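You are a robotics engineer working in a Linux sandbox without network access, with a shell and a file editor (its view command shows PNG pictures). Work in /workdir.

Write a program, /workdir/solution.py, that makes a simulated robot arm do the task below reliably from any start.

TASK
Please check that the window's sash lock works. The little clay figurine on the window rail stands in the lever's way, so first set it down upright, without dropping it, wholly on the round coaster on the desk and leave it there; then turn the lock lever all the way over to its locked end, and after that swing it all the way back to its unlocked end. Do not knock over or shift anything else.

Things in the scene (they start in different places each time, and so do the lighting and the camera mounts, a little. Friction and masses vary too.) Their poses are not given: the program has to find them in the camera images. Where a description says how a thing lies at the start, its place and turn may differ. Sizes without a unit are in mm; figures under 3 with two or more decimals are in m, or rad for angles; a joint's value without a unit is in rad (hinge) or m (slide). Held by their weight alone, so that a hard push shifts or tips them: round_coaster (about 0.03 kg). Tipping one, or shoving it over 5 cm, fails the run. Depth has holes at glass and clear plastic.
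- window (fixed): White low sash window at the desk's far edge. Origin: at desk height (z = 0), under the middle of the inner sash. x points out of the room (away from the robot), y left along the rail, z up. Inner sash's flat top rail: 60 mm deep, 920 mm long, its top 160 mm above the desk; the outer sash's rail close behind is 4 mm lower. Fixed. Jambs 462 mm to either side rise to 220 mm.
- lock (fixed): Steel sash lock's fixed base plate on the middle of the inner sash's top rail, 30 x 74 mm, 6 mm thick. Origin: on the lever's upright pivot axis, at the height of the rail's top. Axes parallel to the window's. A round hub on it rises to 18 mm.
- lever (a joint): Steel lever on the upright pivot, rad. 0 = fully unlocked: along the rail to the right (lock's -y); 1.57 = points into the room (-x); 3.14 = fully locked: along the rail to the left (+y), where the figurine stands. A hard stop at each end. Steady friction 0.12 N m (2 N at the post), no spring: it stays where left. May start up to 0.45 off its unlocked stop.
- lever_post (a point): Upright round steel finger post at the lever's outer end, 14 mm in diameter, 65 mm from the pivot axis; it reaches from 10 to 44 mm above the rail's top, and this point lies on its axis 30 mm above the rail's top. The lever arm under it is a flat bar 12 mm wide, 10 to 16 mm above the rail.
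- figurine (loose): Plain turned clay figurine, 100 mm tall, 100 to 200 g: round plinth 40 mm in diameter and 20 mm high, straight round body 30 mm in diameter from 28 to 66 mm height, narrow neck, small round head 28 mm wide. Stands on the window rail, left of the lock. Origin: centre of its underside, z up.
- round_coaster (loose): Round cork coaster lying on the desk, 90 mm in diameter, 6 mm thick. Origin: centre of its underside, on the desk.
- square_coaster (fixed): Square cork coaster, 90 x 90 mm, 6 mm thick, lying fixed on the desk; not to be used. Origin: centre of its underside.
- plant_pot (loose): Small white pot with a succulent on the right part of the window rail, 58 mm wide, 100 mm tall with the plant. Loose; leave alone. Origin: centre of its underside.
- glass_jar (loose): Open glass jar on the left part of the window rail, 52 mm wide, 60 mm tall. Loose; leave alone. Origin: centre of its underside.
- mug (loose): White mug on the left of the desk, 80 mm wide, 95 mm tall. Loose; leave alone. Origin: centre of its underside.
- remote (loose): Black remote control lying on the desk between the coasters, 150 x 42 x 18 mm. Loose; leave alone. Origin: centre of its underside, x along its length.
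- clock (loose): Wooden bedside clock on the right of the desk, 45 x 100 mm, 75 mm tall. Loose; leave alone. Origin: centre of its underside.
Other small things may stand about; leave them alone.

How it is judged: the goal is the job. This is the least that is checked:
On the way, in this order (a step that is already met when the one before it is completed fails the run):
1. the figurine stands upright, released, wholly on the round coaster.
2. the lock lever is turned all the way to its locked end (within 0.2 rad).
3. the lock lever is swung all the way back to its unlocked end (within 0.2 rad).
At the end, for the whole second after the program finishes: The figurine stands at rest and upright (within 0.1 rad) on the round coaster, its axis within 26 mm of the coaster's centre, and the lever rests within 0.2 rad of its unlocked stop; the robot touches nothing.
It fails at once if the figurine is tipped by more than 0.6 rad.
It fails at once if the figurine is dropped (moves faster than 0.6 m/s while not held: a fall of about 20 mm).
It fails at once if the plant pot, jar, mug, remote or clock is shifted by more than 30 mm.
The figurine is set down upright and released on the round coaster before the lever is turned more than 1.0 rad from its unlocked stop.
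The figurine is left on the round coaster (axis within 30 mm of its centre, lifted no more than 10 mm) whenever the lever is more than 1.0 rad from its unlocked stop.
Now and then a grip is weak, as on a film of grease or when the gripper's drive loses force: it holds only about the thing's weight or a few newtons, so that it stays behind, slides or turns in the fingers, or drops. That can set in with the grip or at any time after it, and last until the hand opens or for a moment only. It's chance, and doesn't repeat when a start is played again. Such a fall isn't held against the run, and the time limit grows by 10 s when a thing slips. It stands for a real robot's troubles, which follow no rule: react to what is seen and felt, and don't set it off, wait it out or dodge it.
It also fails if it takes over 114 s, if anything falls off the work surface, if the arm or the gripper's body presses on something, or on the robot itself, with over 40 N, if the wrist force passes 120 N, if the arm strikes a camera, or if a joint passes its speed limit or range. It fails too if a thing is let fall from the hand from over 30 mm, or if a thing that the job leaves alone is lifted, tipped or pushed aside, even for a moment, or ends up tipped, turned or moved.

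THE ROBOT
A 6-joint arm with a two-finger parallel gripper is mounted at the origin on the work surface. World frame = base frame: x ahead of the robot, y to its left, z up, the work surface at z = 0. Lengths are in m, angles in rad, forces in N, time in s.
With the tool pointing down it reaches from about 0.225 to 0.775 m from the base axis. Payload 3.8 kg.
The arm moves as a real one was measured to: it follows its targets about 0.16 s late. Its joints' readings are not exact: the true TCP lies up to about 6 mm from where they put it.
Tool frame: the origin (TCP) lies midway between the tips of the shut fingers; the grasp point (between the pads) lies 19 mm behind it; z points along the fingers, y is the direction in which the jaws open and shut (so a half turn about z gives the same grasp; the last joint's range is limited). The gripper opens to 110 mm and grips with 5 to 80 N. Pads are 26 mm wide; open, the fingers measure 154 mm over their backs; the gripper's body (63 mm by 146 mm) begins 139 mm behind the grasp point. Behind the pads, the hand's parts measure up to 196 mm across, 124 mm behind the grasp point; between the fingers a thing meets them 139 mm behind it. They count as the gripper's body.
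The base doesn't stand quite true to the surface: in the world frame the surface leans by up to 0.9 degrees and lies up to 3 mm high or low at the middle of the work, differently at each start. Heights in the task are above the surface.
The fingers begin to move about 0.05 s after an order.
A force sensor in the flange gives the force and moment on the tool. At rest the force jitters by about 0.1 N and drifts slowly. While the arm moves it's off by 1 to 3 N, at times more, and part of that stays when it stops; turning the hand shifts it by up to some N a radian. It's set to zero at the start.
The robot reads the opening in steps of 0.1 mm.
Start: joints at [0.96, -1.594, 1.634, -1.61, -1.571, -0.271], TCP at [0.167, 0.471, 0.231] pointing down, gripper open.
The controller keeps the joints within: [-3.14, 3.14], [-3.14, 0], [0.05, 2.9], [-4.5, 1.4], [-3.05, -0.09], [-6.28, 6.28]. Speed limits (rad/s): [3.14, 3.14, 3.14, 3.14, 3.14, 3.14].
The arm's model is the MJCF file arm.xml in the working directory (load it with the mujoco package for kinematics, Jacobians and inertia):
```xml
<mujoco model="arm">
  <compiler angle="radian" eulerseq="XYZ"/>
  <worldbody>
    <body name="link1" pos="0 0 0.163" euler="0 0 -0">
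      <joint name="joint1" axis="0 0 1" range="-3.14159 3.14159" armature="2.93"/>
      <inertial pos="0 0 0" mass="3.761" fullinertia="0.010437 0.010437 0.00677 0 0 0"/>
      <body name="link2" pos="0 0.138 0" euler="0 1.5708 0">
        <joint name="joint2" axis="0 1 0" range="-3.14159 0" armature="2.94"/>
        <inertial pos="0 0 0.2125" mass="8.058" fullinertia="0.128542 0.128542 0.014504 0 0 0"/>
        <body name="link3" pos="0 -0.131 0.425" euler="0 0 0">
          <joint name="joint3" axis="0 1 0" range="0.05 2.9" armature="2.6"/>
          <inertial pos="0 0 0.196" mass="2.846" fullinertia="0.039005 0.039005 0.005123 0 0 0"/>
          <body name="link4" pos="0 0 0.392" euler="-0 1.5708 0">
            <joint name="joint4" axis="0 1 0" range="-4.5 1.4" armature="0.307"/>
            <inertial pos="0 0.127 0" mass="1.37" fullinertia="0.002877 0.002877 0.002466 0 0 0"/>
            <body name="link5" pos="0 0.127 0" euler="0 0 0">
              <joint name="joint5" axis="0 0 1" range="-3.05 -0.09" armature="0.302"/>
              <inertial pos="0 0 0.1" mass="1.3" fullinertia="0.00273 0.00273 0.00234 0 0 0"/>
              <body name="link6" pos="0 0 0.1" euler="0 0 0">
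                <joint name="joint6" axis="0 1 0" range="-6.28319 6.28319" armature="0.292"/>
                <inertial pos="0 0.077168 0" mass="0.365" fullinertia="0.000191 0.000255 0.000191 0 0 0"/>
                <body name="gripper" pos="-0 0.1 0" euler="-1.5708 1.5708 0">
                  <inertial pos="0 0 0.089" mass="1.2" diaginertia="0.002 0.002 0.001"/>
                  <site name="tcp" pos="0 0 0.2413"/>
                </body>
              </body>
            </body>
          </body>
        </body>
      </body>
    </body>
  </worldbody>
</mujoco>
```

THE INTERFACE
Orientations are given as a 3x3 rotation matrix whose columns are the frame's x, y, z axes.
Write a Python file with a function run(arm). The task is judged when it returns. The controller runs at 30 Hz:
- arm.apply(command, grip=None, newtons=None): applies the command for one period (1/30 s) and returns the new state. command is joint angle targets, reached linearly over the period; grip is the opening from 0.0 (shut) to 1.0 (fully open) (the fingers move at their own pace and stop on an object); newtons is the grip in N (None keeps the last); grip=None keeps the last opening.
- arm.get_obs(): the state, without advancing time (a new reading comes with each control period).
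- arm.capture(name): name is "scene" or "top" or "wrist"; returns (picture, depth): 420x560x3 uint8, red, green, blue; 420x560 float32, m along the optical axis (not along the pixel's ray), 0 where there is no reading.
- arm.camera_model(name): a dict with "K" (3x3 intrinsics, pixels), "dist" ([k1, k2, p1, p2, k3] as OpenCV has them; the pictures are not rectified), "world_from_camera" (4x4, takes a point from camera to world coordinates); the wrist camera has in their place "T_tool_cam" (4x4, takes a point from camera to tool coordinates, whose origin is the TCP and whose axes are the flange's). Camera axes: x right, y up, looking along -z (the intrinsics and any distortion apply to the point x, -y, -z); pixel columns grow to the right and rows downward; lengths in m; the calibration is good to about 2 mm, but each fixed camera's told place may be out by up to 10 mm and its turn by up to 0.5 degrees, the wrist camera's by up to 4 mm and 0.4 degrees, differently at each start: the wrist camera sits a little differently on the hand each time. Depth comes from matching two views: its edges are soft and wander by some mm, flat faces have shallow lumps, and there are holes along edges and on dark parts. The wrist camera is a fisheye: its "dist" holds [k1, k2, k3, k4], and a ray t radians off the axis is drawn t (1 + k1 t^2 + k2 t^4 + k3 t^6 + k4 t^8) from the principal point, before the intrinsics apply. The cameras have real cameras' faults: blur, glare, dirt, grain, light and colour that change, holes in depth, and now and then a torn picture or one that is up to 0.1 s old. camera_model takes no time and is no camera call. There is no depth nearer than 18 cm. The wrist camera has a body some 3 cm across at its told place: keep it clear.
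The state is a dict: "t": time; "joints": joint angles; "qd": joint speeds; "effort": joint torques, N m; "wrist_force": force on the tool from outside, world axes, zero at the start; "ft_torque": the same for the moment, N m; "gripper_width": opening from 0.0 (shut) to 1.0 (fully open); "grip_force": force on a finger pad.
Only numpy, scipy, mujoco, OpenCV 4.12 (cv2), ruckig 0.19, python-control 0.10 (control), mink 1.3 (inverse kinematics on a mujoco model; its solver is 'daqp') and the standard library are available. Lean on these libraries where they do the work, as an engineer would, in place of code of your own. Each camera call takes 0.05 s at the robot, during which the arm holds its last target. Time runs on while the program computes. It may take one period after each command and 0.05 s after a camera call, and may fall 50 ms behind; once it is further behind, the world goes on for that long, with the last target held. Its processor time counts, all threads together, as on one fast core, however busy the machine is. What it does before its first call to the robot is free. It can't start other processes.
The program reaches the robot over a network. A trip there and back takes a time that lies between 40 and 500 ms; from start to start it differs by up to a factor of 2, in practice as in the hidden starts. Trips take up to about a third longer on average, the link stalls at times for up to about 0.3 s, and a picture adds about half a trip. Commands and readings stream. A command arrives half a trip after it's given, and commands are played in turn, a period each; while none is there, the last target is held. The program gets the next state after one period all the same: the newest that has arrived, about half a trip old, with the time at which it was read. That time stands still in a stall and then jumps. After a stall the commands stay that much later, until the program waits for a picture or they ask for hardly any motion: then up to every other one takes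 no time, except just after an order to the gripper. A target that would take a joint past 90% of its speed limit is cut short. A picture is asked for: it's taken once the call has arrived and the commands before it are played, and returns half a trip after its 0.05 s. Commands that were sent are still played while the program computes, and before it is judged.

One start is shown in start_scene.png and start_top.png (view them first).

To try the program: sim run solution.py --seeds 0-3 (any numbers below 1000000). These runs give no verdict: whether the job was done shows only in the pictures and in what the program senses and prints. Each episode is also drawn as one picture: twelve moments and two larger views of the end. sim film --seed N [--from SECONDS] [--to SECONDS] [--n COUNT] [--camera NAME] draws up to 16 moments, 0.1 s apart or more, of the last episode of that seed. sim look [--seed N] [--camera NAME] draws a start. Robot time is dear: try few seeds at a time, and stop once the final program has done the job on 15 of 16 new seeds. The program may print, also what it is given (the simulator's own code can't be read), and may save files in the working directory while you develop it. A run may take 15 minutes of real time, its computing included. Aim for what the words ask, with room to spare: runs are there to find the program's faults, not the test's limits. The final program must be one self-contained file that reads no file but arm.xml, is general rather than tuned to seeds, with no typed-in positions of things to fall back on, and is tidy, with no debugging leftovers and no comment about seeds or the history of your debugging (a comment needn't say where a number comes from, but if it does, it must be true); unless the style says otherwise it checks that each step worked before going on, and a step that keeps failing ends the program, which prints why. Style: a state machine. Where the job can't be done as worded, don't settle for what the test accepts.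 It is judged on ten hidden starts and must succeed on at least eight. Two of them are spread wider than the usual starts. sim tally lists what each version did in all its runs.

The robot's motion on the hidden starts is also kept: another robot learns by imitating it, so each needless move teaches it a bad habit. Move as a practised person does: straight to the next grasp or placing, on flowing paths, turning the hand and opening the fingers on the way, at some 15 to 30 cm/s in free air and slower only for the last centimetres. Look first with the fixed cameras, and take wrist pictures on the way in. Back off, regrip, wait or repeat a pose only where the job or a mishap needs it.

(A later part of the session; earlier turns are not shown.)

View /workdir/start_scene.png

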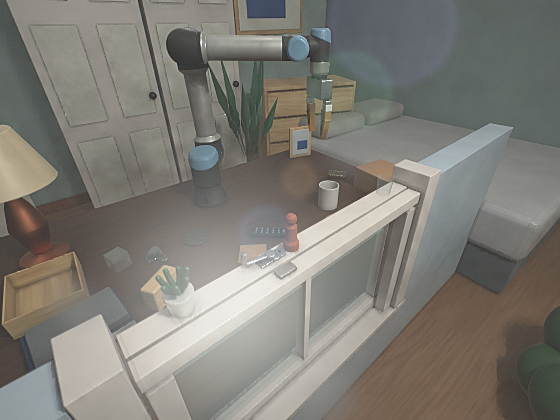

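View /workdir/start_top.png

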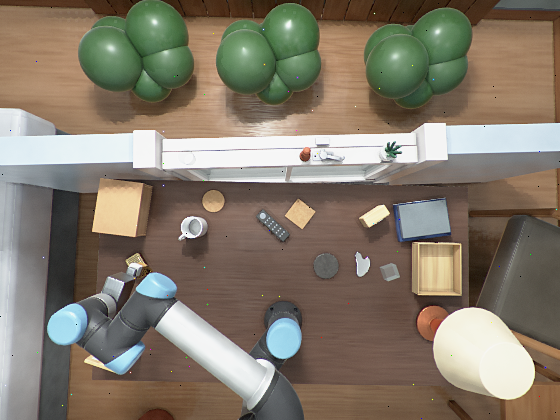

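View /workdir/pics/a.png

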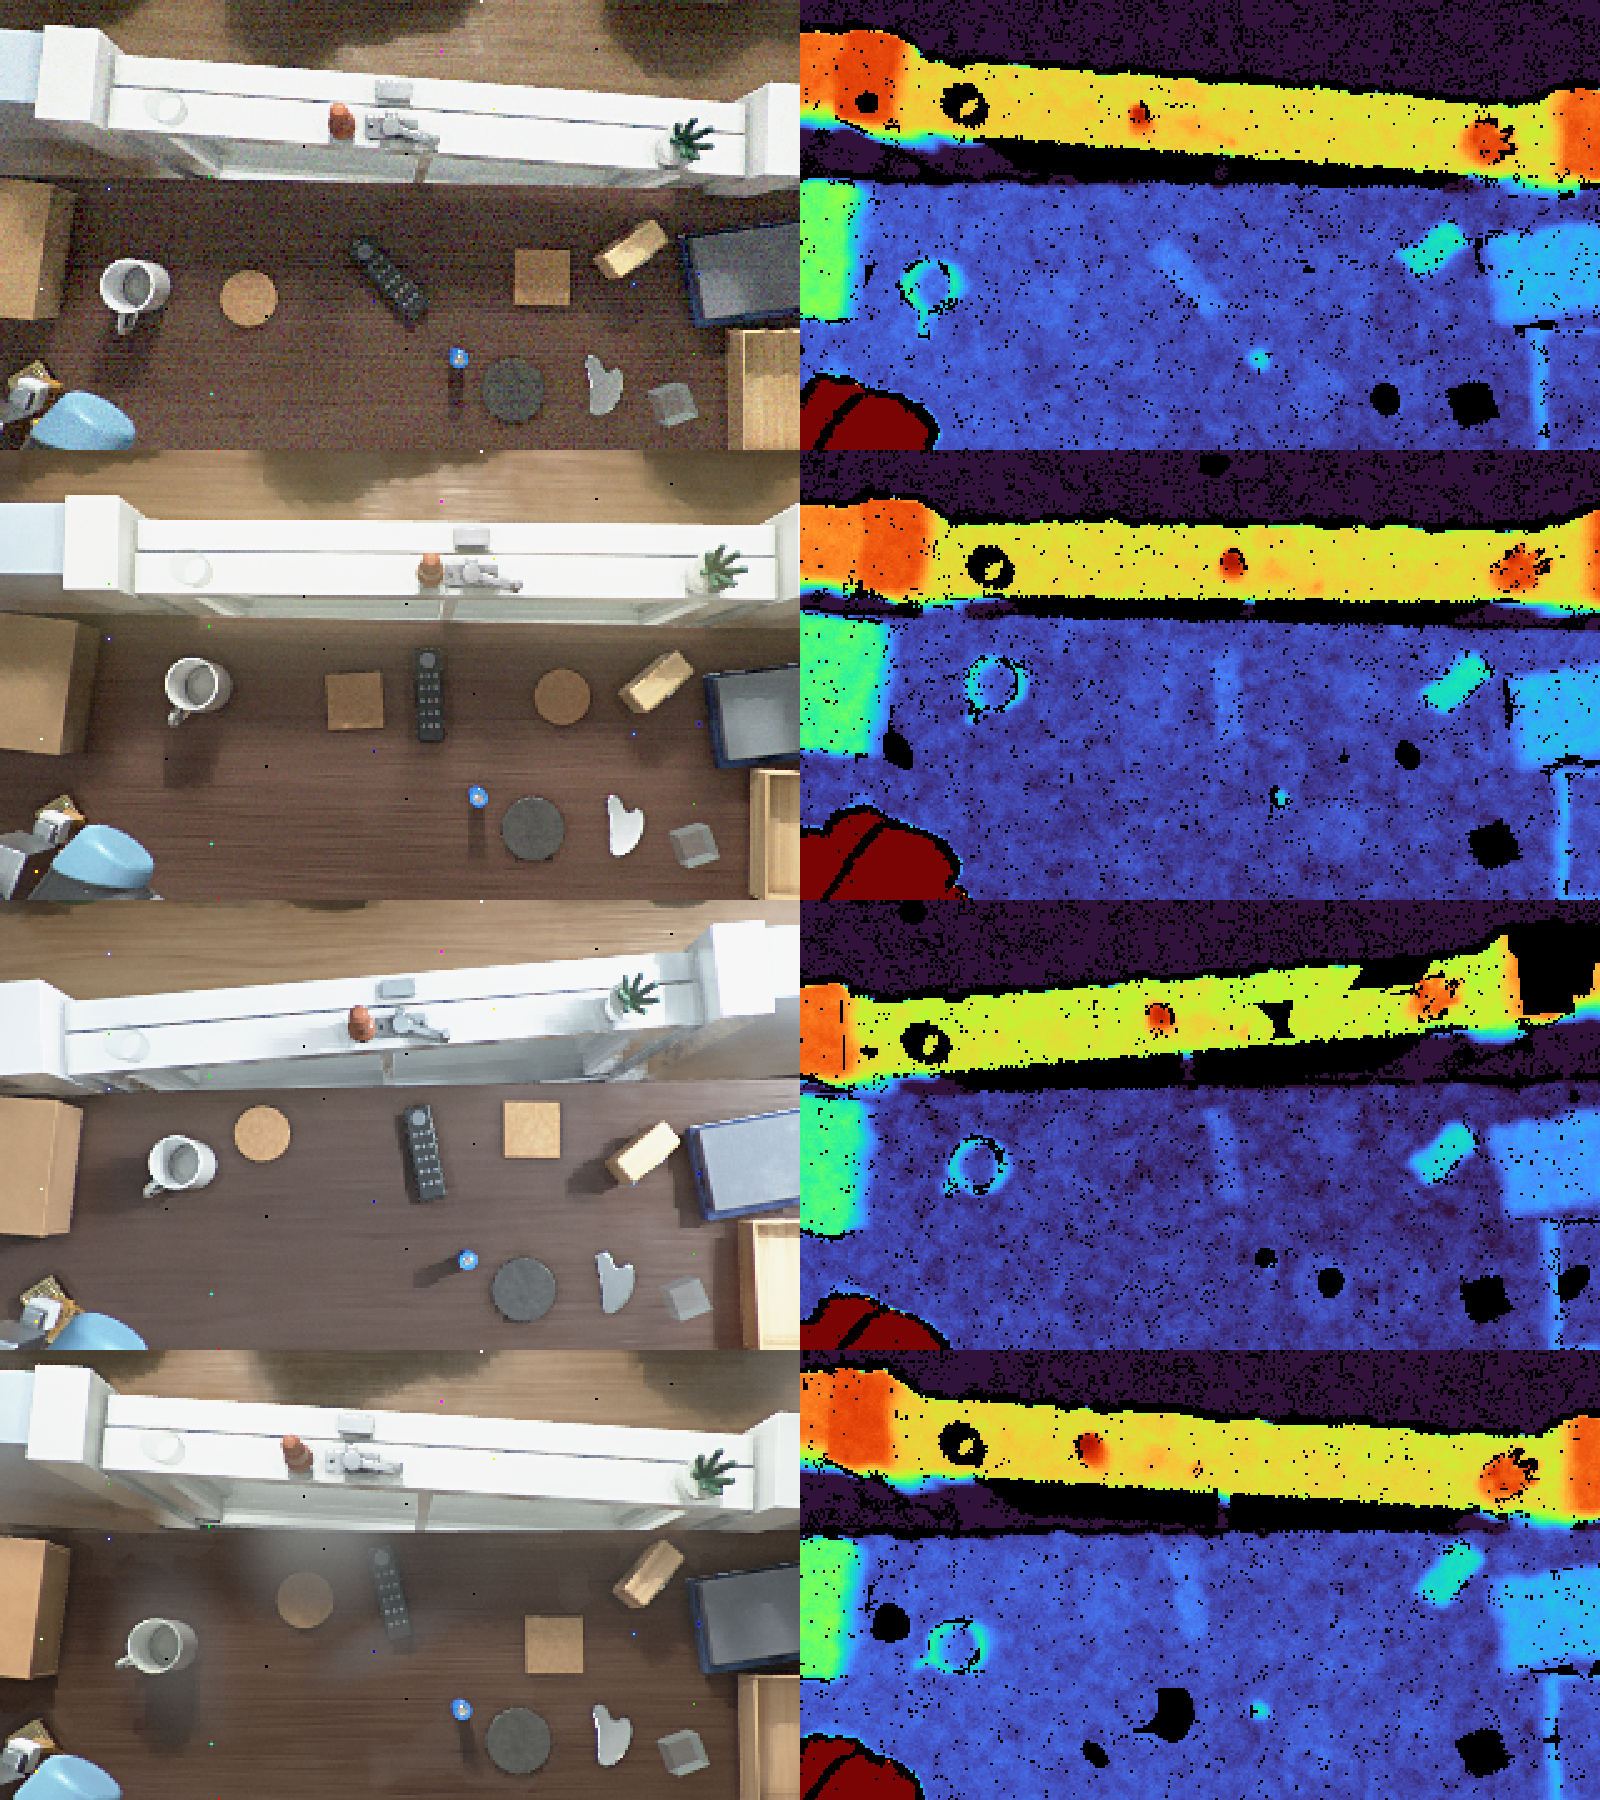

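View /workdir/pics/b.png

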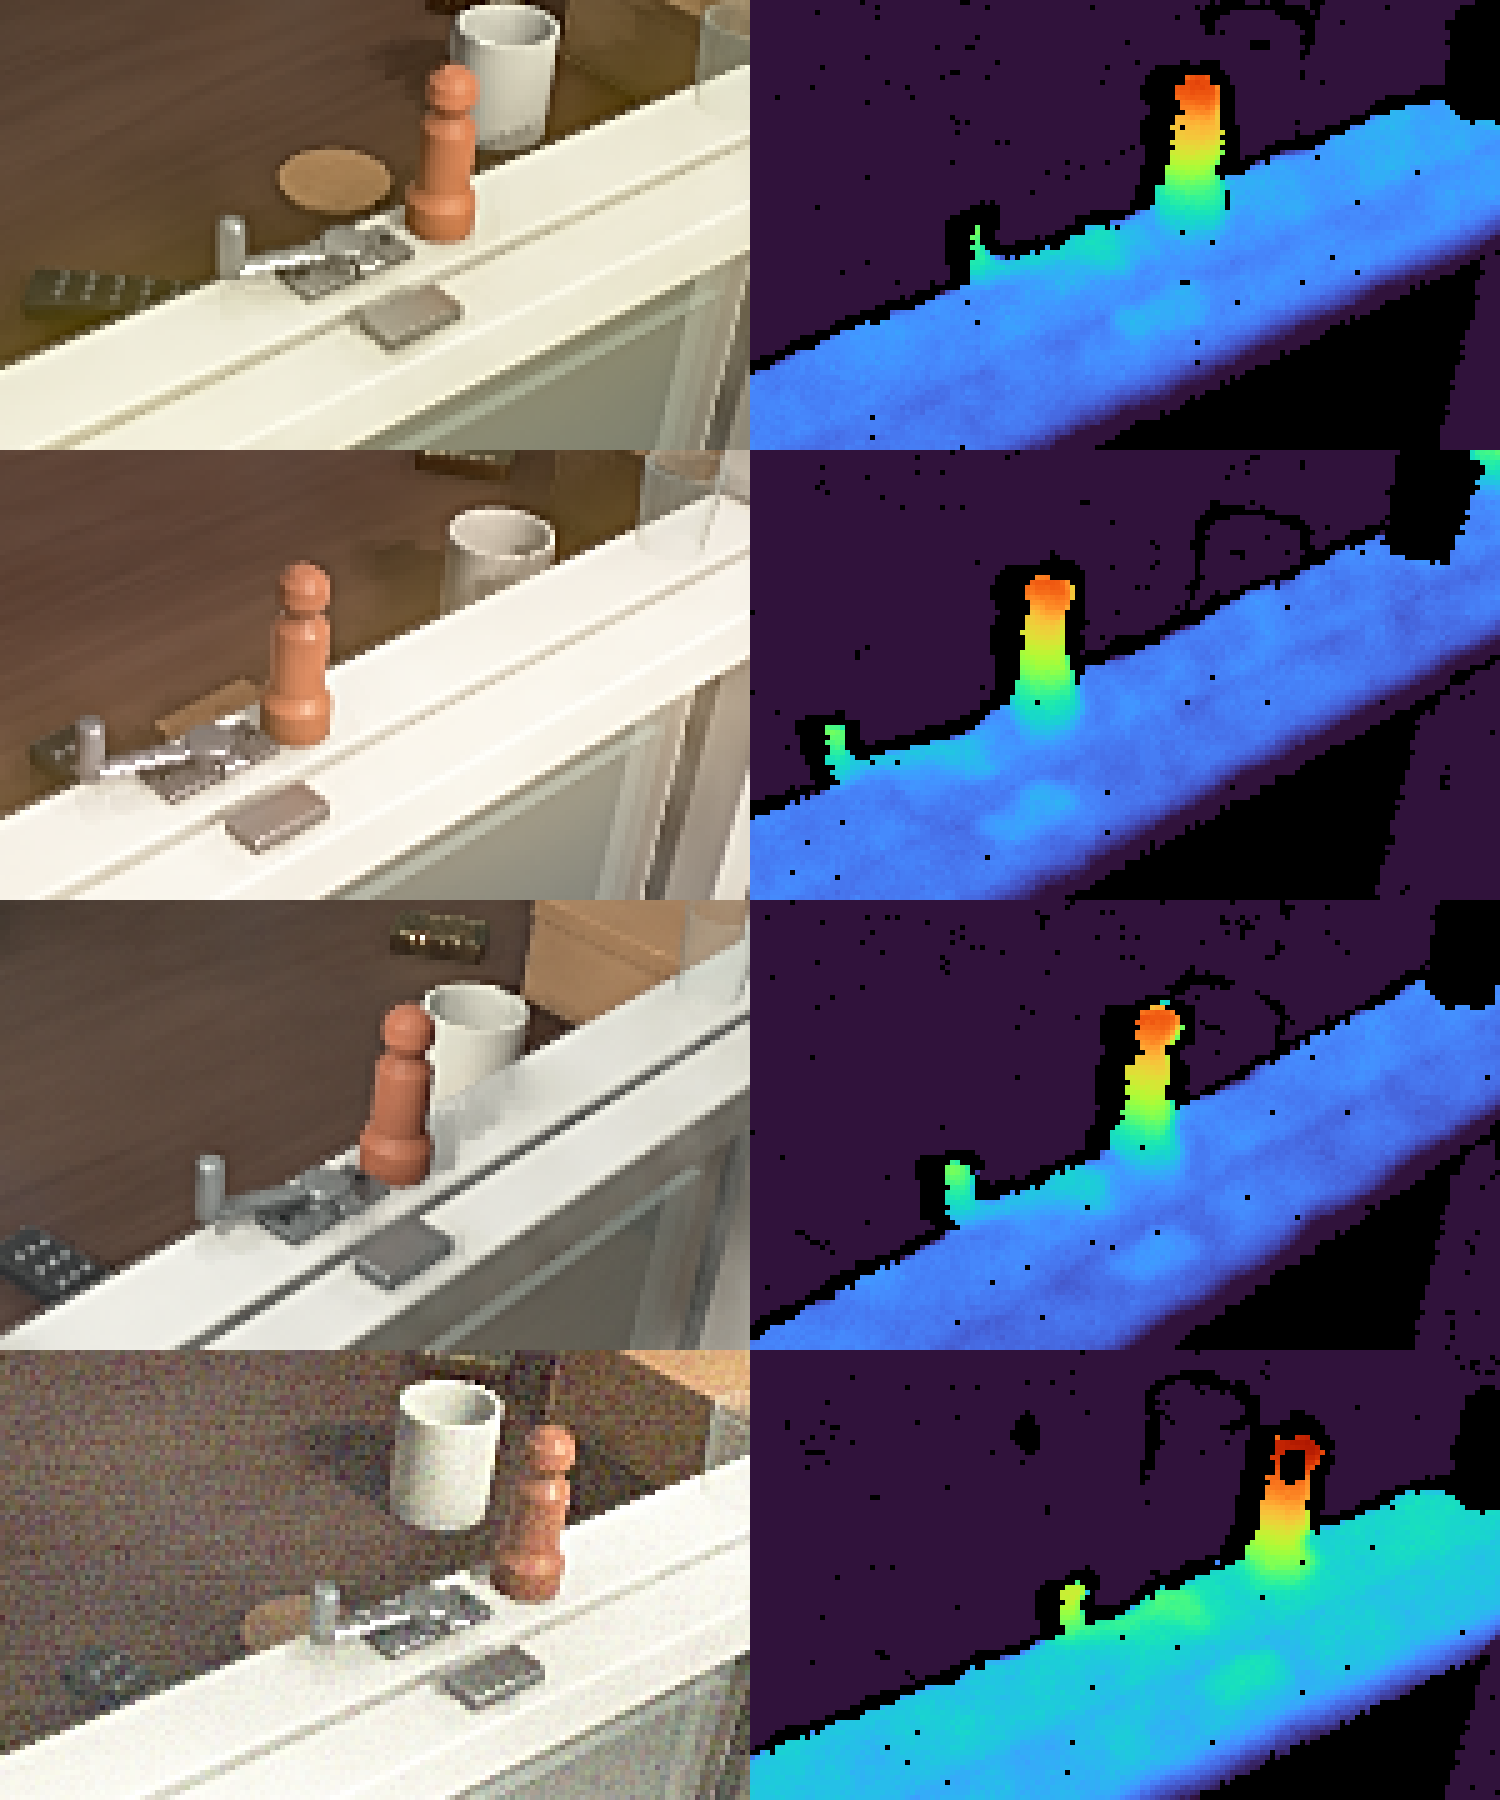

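```bash
cd /workdir; cat > base.py <<'E'
import cv2, mink, mujoco, numpy as np
from ruckig import InputParameter, Ruckig, Trajectory
from scipy import ndimage, optimize
from scipy.spatial.transform import Rotation
cv2.setNumThreads(1)
DT=1/30
RAIL_H=0.16
def unit(a): return np.array([np.cos(a),np.sin(a),0.])
class View:
    def __init__(self, picture, depth, model, pose):
        self.rgb=cv2.medianBlur(picture,3).astype(np.float32); self.raw=picture
        self.depth=depth; self.K=model['K']; self.dist=np.asarray(model['dist'],float)
        self.fisheye='T_tool_cam' in model
        self.R=pose[:3,:3]*[1,-1,-1]; self.eye=pose[:3,3].copy()
    def pixels(self,P):
        c=(np.reshape(P,(-1,3))-self.eye)@self.R
        z=np.maximum(c[:,2],1e-3); x=c[:,0]/z; y=c[:,1]/z; r2=x*x+y*y; k=self.dist
        if self.fisheye:
            r=np.sqrt(r2)+1e-12; t=np.arctan(r); s=t*np.polyval([*k[::-1],1],t*t)/r; u,v=x*s,y*s
        else:
            s=1+r2*(k[0]+r2*(k[1]+r2*k[4]))
            u=x*s+2*k[2]*x*y+k[3]*(r2+2*x*x); v=y*s+k[2]*(r2+2*y*y)+2*k[3]*x*y
        return np.stack([u*self.K[0,0]+self.K[0,2],v*self.K[1,1]+self.K[1,2]],-1).reshape(*np.shape(P)[:-1],2)
    def rays(self,uv):
        f=cv2.fisheye.undistortPoints if self.fisheye else cv2.undistortPoints
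        p=f(np.asarray(uv,float).reshape(-1,1,2),self.K,self.dist)[:,0]
        return np.c_[p,np.ones(len(p))]@self.R.T
    def cloud(self,step=1):
        v,u=np.nonzero(self.depth[::step,::step]>0); v*=step;u*=step
        return self.eye+self.rays(np.c_[u,v])*self.depth[v,u,None], self.rgb[v,u]
    def sample(self,P,img=None):
        uv=self.pixels(P).astype(np.float32)
        return cv2.remap(self.rgb if img is None else img,uv[...,0],uv[...,1],cv2.INTER_LINEAR)
def fit_plane(P,tols):
    A=np.c_[P[:,:2],np.ones(len(P))]; c=np.array([0,0,np.median(P[:,2])])
    for t in tols:
        k=np.abs(P[:,2]-A@c)<t; c=np.linalg.lstsq(A[k],P[k,2],rcond=None)[0]
    return c
def survey(view,dbg=None):
    P,C=view.cloud(2)
    r=np.hypot(P[:,0],P[:,1])
    k=(np.abs(P[:,2])<.04)&(r<.7)&(P[:,0]>0)
    pl=fit_plane(P[k],(.02,.012,.008))
    h=P[:,2]-P[:,:2]@pl[:2]-pl[2]
    k=(np.abs(h-RAIL_H)<.015)&(P[:,0]>.3)&(np.abs(P[:,1])<.4)
    Q=P[k]
    best=None
    for a in np.arange(-.5,.5,.005):
        s=np.sort(Q@unit(a)); n=np.searchsorted(s,s+.11)-np.arange(len(s)); i=n.argmax()
        if best is None or n[i]>best[0]: best=(n[i],a,s[i])
    _,a,s=best
    Q=Q[np.abs(Q@unit(a)-s-.055)<.075]
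    u,w=Q@unit(a),Q@unit(a+np.pi/2)
    bins=np.floor(w/.04); E=np.array([(w[bins==b].mean(),*np.percentile(u[bins==b],[3,97])) for b in np.unique(bins) if (bins==b).sum()>20])
    from scipy.stats import theilslopes
    sl,ic=theilslopes(E[:,1],E[:,0],method='joint')[:2]
    yaw=a-np.arctan(sl); edge=ic*np.cos(np.arctan(sl))
    return pl,yaw,edge,np.median(E[:,2]-E[:,1]),np.median(h[k]),P,C,h
E
cat > t1.py <<'E'
from base import *
import pickle,time
for k in range(8):
    d=pickle.load(open(f'data/p{k}.pkl','rb'))
    t=time.time()
    v=View(*d['top'],d['top_m'],d['top_m']['world_from_camera'])
    pl,yaw,edge,w,hh,P,C,h=survey(v)
    red=(C[:,0]-C[:,1])/(C.sum(1)+1)
    k=(h>.2)&(h<.28)&(np.abs(P@unit(yaw)-edge-.03)<.04)&(red>.08)
    print(pl.round(4),round(yaw,3),round(edge,3),round(w,3),round(hh,3),k.sum(),np.median(P[k],0).round(3),np.median(C[k],0),round(time.time()-t,2))
E
python t1.py
python - <<'E'
import mujoco,numpy as np
m=mujoco.MjModel.from_xml_path('/workdir/arm.xml');d=mujoco.MjData(m);d.qpos[:]=[0.96, -1.594, 1.634, -1.61, -1.571, -0.271];mujoco.mj_forward(m,d);print(d.site_xpos,d.site_xmat.reshape(3,3))
E
```

```text
[0.0063 0.0093 0.0035] -0.059 0.581 0.095 0.157 14 [0.609 0.108 0.228] [134.5  83.   72.5] 0.64
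[ 0.0139 -0.0019 -0.0037] 0.012 0.564 0.094 0.158 14 [0.591 0.002 0.252] [168. 131. 110.] 0.04
[-0.0132  0.005   0.0006] 0.065 0.579 0.094 0.158 17 [0.602 0.092 0.231] [186. 130. 106.] 0.04
[-0.0021  0.0079  0.0073] -0.077 0.593 0.095 0.157 17 [0.632 0.156 0.251] [137. 102.  89.] 0.04
[-0.0124 -0.0028  0.0023] -0.069 0.593 0.096 0.158 12 [0.622 0.025 0.234] [138.5  98.   65. ] 0.04
[-0.0078 -0.0062  0.0071] -0.015 0.583 0.096 0.156 17 [0.61  0.068 0.236] [154.  84.  75.] 0.04
[-0.0006  0.0123 -0.0013] -0.041 0.59 0.094 0.157 11 [0.608 0.063 0.237] [170. 129. 107.] 0.03
[ 0.014   0.0098 -0.0024] -0.035 0.581 0.094 0.156 21 [0.612 0.193 0.239] [134.  89.  75.] 0.03
[[0.16646468 0.47129622 0.23082812]] [[-3.33298336e-01 -9.42821368e-01 -2.97538391e-04]
 [-9.42821050e-01  3.33298468e-01 -7.73948608e-04]
 [ 8.28864375e-04  2.25696757e-05 -9.99999656e-01]]
```

```bash
cd /workdir; cat > mot.py <<'E'
class Robot:
    def __init__(self):
        self.model=mujoco.MjModel.from_xml_path('arm.xml')
        self.command=mink.Configuration(self.model); self.measured=mink.Configuration(self.model)
        self.task=mink.FrameTask('tcp','site',position_cost=1.,orientation_cost=1.)
        self.limits=[mink.ConfigurationLimit(self.model)]
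        self.log=[]
    def connect(self,arm):
        self.arm=arm; self.obs=arm.get_obs(); self.command.update(self.obs['joints'])
        T=self.tool(); self.pose=np.r_[T[:3,3],np.arctan2(T[1,0],T[0,0])]
    def tool(self):
        self.measured.update(self.obs['joints'])
        return self.measured.get_transform_frame_to_world('tcp','site').as_matrix()
    def step(self,pose,grip=None,newtons=None):
        T=np.eye(4); T[:3,3]=pose[:3]; T[:3,:3]=np.c_[unit(pose[3]),unit(pose[3]-np.pi/2),[0,0,-1]]
        self.task.set_target(mink.SE3.from_matrix(T))
        for _ in range(2):
            self.command.integrate_inplace(mink.solve_ik(self.command,[self.task],DT,'daqp',damping=1e-6,limits=self.limits),DT)
        self.pose=np.array(pose,float)
        self.obs=self.arm.apply(self.command.q,grip=None if grip is None else grip/.11,newtons=newtons)
        o=self.obs; self.log.append(np.r_[o['t'],self.pose,self.tool()[:3,3],o['wrist_force'],o['ft_torque'],o['gripper_width']*.11,o['grip_force']])
    def glide(self,legs,grip=None):
        parts=[];t0=0;a=self.pose
        for goal,speed,blend in legs:
            d=np.array(goal)-a; L=max(np.linalg.norm(d[:3]),abs(d[3])*.15,1e-6)
            i=InputParameter(1); i.target_position=[L]; i.max_velocity=[speed]; i.max_acceleration=[.8]; i.max_jerk=[5.]
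            tr=Trajectory(1); Ruckig(1).calculate(i,tr)
            s=np.array([tr.at_time(min(t,tr.duration))[0][0] for t in np.arange(1,tr.duration/DT+1)*DT])/L
            parts.append((t0,s,d)); t0+=int(np.argmax((1-s)*L<=blend+1e-9))+1; a=np.array(goal)
        n=max(t+len(s) for t,s,_ in parts)
        path=self.pose+sum(np.r_[np.zeros(t),s,np.ones(n-t-len(s))][:,None]*d for t,s,d in parts)
        for p in path: self.step(p,grip)
    def hold(self,t,**k):
        for _ in range(round(t/DT)): self.step(self.pose,**k)
E
cat base.py mot.py > probe2.py; cat >> probe2.py <<'E'
import pickle,os
def run(arm):
    R=Robot(); R.connect(arm); rec=[]
    def cap(n):
        b=R.obs['t']; im=arm.capture(n); m=arm.camera_model(n); R.obs=arm.get_obs()
        T=R.tool()@m['T_tool_cam'] if n=='wrist' else m['world_from_camera']
        rec.append((n,im,m,T,R.tool())); print(n,b,R.obs['t'],R.tool()[:3,3]-R.pose[:3]); return View(*im,m,T)
    v=cap('top')
    pl,yaw,edge,w,hh,P,C,h=survey(v)
    red=(C[:,0]-C[:,1])/(C.sum(1)+1)
    k=(h>.2)&(h<.28)&(np.abs(P@unit(yaw)-edge-.03)<.04)&(red>.06)
    f=np.median(P[k],0)
    R.glide([(np.r_[R.pose[:2]+[.05,-.05],.31,R.pose[3]],.25,.06),(np.r_[f[:2],.31,yaw-np.pi/2],.28,0)],grip=.07)
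    R.hold(.2); cap('wrist'); cap('wrist')
    R.glide([(np.r_[f[:2]-.14*unit(yaw+np.pi/2)[:2],.31,yaw-np.pi/2],.28,.03),(np.r_[f[:2]-.14*unit(yaw+np.pi/2)[:2],.25,yaw-np.pi/2],.28,0)],grip=.045)
    R.hold(.2); cap('wrist'); cap('top');cap('scene')
    pickle.dump((rec,np.array(R.log)),open(f'data/q{len([f for f in os.listdir("data") if f[0]=="q"])}.pkl','wb'))
E
sim run probe2.py --seeds 8-11; cat > v3.py <<'E'
import pickle,cv2,numpy as np
rows=[]
for k in range(4):
    rec,log=pickle.load(open(f'data/q{k}.pkl','rb'))
    rows.append(np.hstack([rec[i][1][0][...,::-1] for i in (1,3,4)]))
cv2.imwrite('pics/a.png',np.vstack(rows))
E
python v3.py
```

View /workdir/pics/a.png

```text
seed 8: ran (8.47 s, 0.14 s of it while the program computed)
  peaks (forces smoothed over 0.04 s; joint_speed as a share of its limit): {'wrist_N': 2.26, 'joint_speed': 0.26}
  printed:
    top 0.0 0.3083 [0. 0. 0.]
    wrist 3.4333 3.9 [-2.65275918e-04  2.29266503e-04 -5.81943656e-05]
    wrist 3.9 4.2833 [3.83868390e-07 1.58324317e-06 8.95145457e-08]
    wrist 5.8917 6.2917 [-5.72684444e-06  3.38536125e-06  7.31485903e-05]
    top 6.2917 6.675 [ 6.72171072e-07  5.50077072e-06 -8.23585170e-07]
    scene 6.675 7.0667 [3.19944772e-06 2.89175126e-07 3.76408783e-07]
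seed 9: ran (9.11 s, 0.17 s of it while the program computed)
  peaks (forces smoothed over 0.04 s; joint_speed as a share of its limit): {'wrist_N': 1.42, 'joint_speed': 0.23}
  printed:
    top 0.0 0.35 [0. 0. 0.]
    wrist 3.55 4.0417 [-4.21115044e-05  2.53543525e-05 -1.48575179e-05]
    wrist 4.0417 4.5667 [-2.69123109e-06  1.31675608e-06 -1.43120449e-06]
    wrist 6.175 6.6917 [-5.75380752e-06  3.69334292e-07  4.48834974e-05]
    top 6.6917 7.1333 [ 5.26907337e-07 -1.22104862e-06 -2.80109012e-06]
    scene 7.1333 7.6583 [ 4.49719692e-06 -2.22639290e-06 -1.60109101e-06]
seed 10: ran (8.51 s, 0.16 s of it while the program computed)
  peaks (forces smoothed over 0.04 s; joint_speed as a share of its limit): {'wrist_N': 1.56, 'joint_speed': 0.25}
  printed:
    top 0.0 0.225 [3.54499763e-12 1.00279229e-11 0.00000000e+00]
    wrist 3.7917 4.1583 [-1.57826647e-04  1.64212493e-04 -4.96948584e-05]
    wrist 4.1583 4.5 [-1.66078507e-06  1.81824145e-07  2.46272832e-07]
    wrist 6.1 6.425 [-2.12833433e-05  1.67132372e-05  3.52419378e-04]
    top 6.425 6.775 [1.94201738e-07 5.68201176e-07 1.04039977e-05]
    scene 6.775 7.1167 [-3.46285785e-07 -3.83131708e-06 -6.55803366e-06]
seed 11: stopped at 0.50 s: the program stopped with an error, or used up its computing time (0.5 s)
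  peaks (forces smoothed over 0.04 s; joint_speed as a share of its limit): {'wrist_N': 0.04, 'joint_speed': 0.0}
  printed:
    numpy/_core/fromnumeric.py:3860: RuntimeWarning: Mean of empty slice.
      return _methods._mean(a, axis=axis, dtype=dtype,
    numpy/_core/_methods.py:136: RuntimeWarning: invalid value encountered in divide
      ret = um.true_divide(
    Traceback (most recent call last):
      File "/workdir/probe2.py", line 105, in run
        R.glide([(np.r_[R.pose[:2]+[.05,-.05],.31,R.pose[3]],.25,.06),(np.r_[f[:2],.31,yaw-np.pi/2],.28,0)],grip=.07)
        ~~~~~~~^^^^^^^^^^^^^^^^^^^^^^^^^^^^^^^^^^^^^^^^^^^^^^^^^^^^^^^^^^^^^^^^^^^^^^^^^^^^^^^^^^^^^^^^^^^^^^^^^^^^^^
      File "/workdir/probe2.py", line 85, in glide
        tr=Trajectory(1); Ruckig(1).calculate(i,tr)
                          ~~~~~~~~~~~~~~~~~~~^^^^^^
    ruckig.RuckigError: 
    [ruckig] target position -nan of DoF 0 should be a valid number.
    top 0.0 0.3583 [0. 0. 0.]
seed 8 drawn, picture: /workdir/pics/film_12_8.png
seed 9 drawn, picture: /workdir/pics/film_12_9.png
seed 10 drawn, picture: /workdir/pics/film_12_10.png
4 run
Traceback (most recent call last):
  File "/workdir/v3.py", line 4, in <module>
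    rec,log=pickle.load(open(f'data/q{k}.pkl','rb'))
                        ~~~~^^^^^^^^^^^^^^^^^^^^^^^
FileNotFoundError: [Errno 2] No such file or directory: 'data/q3.pkl'
```

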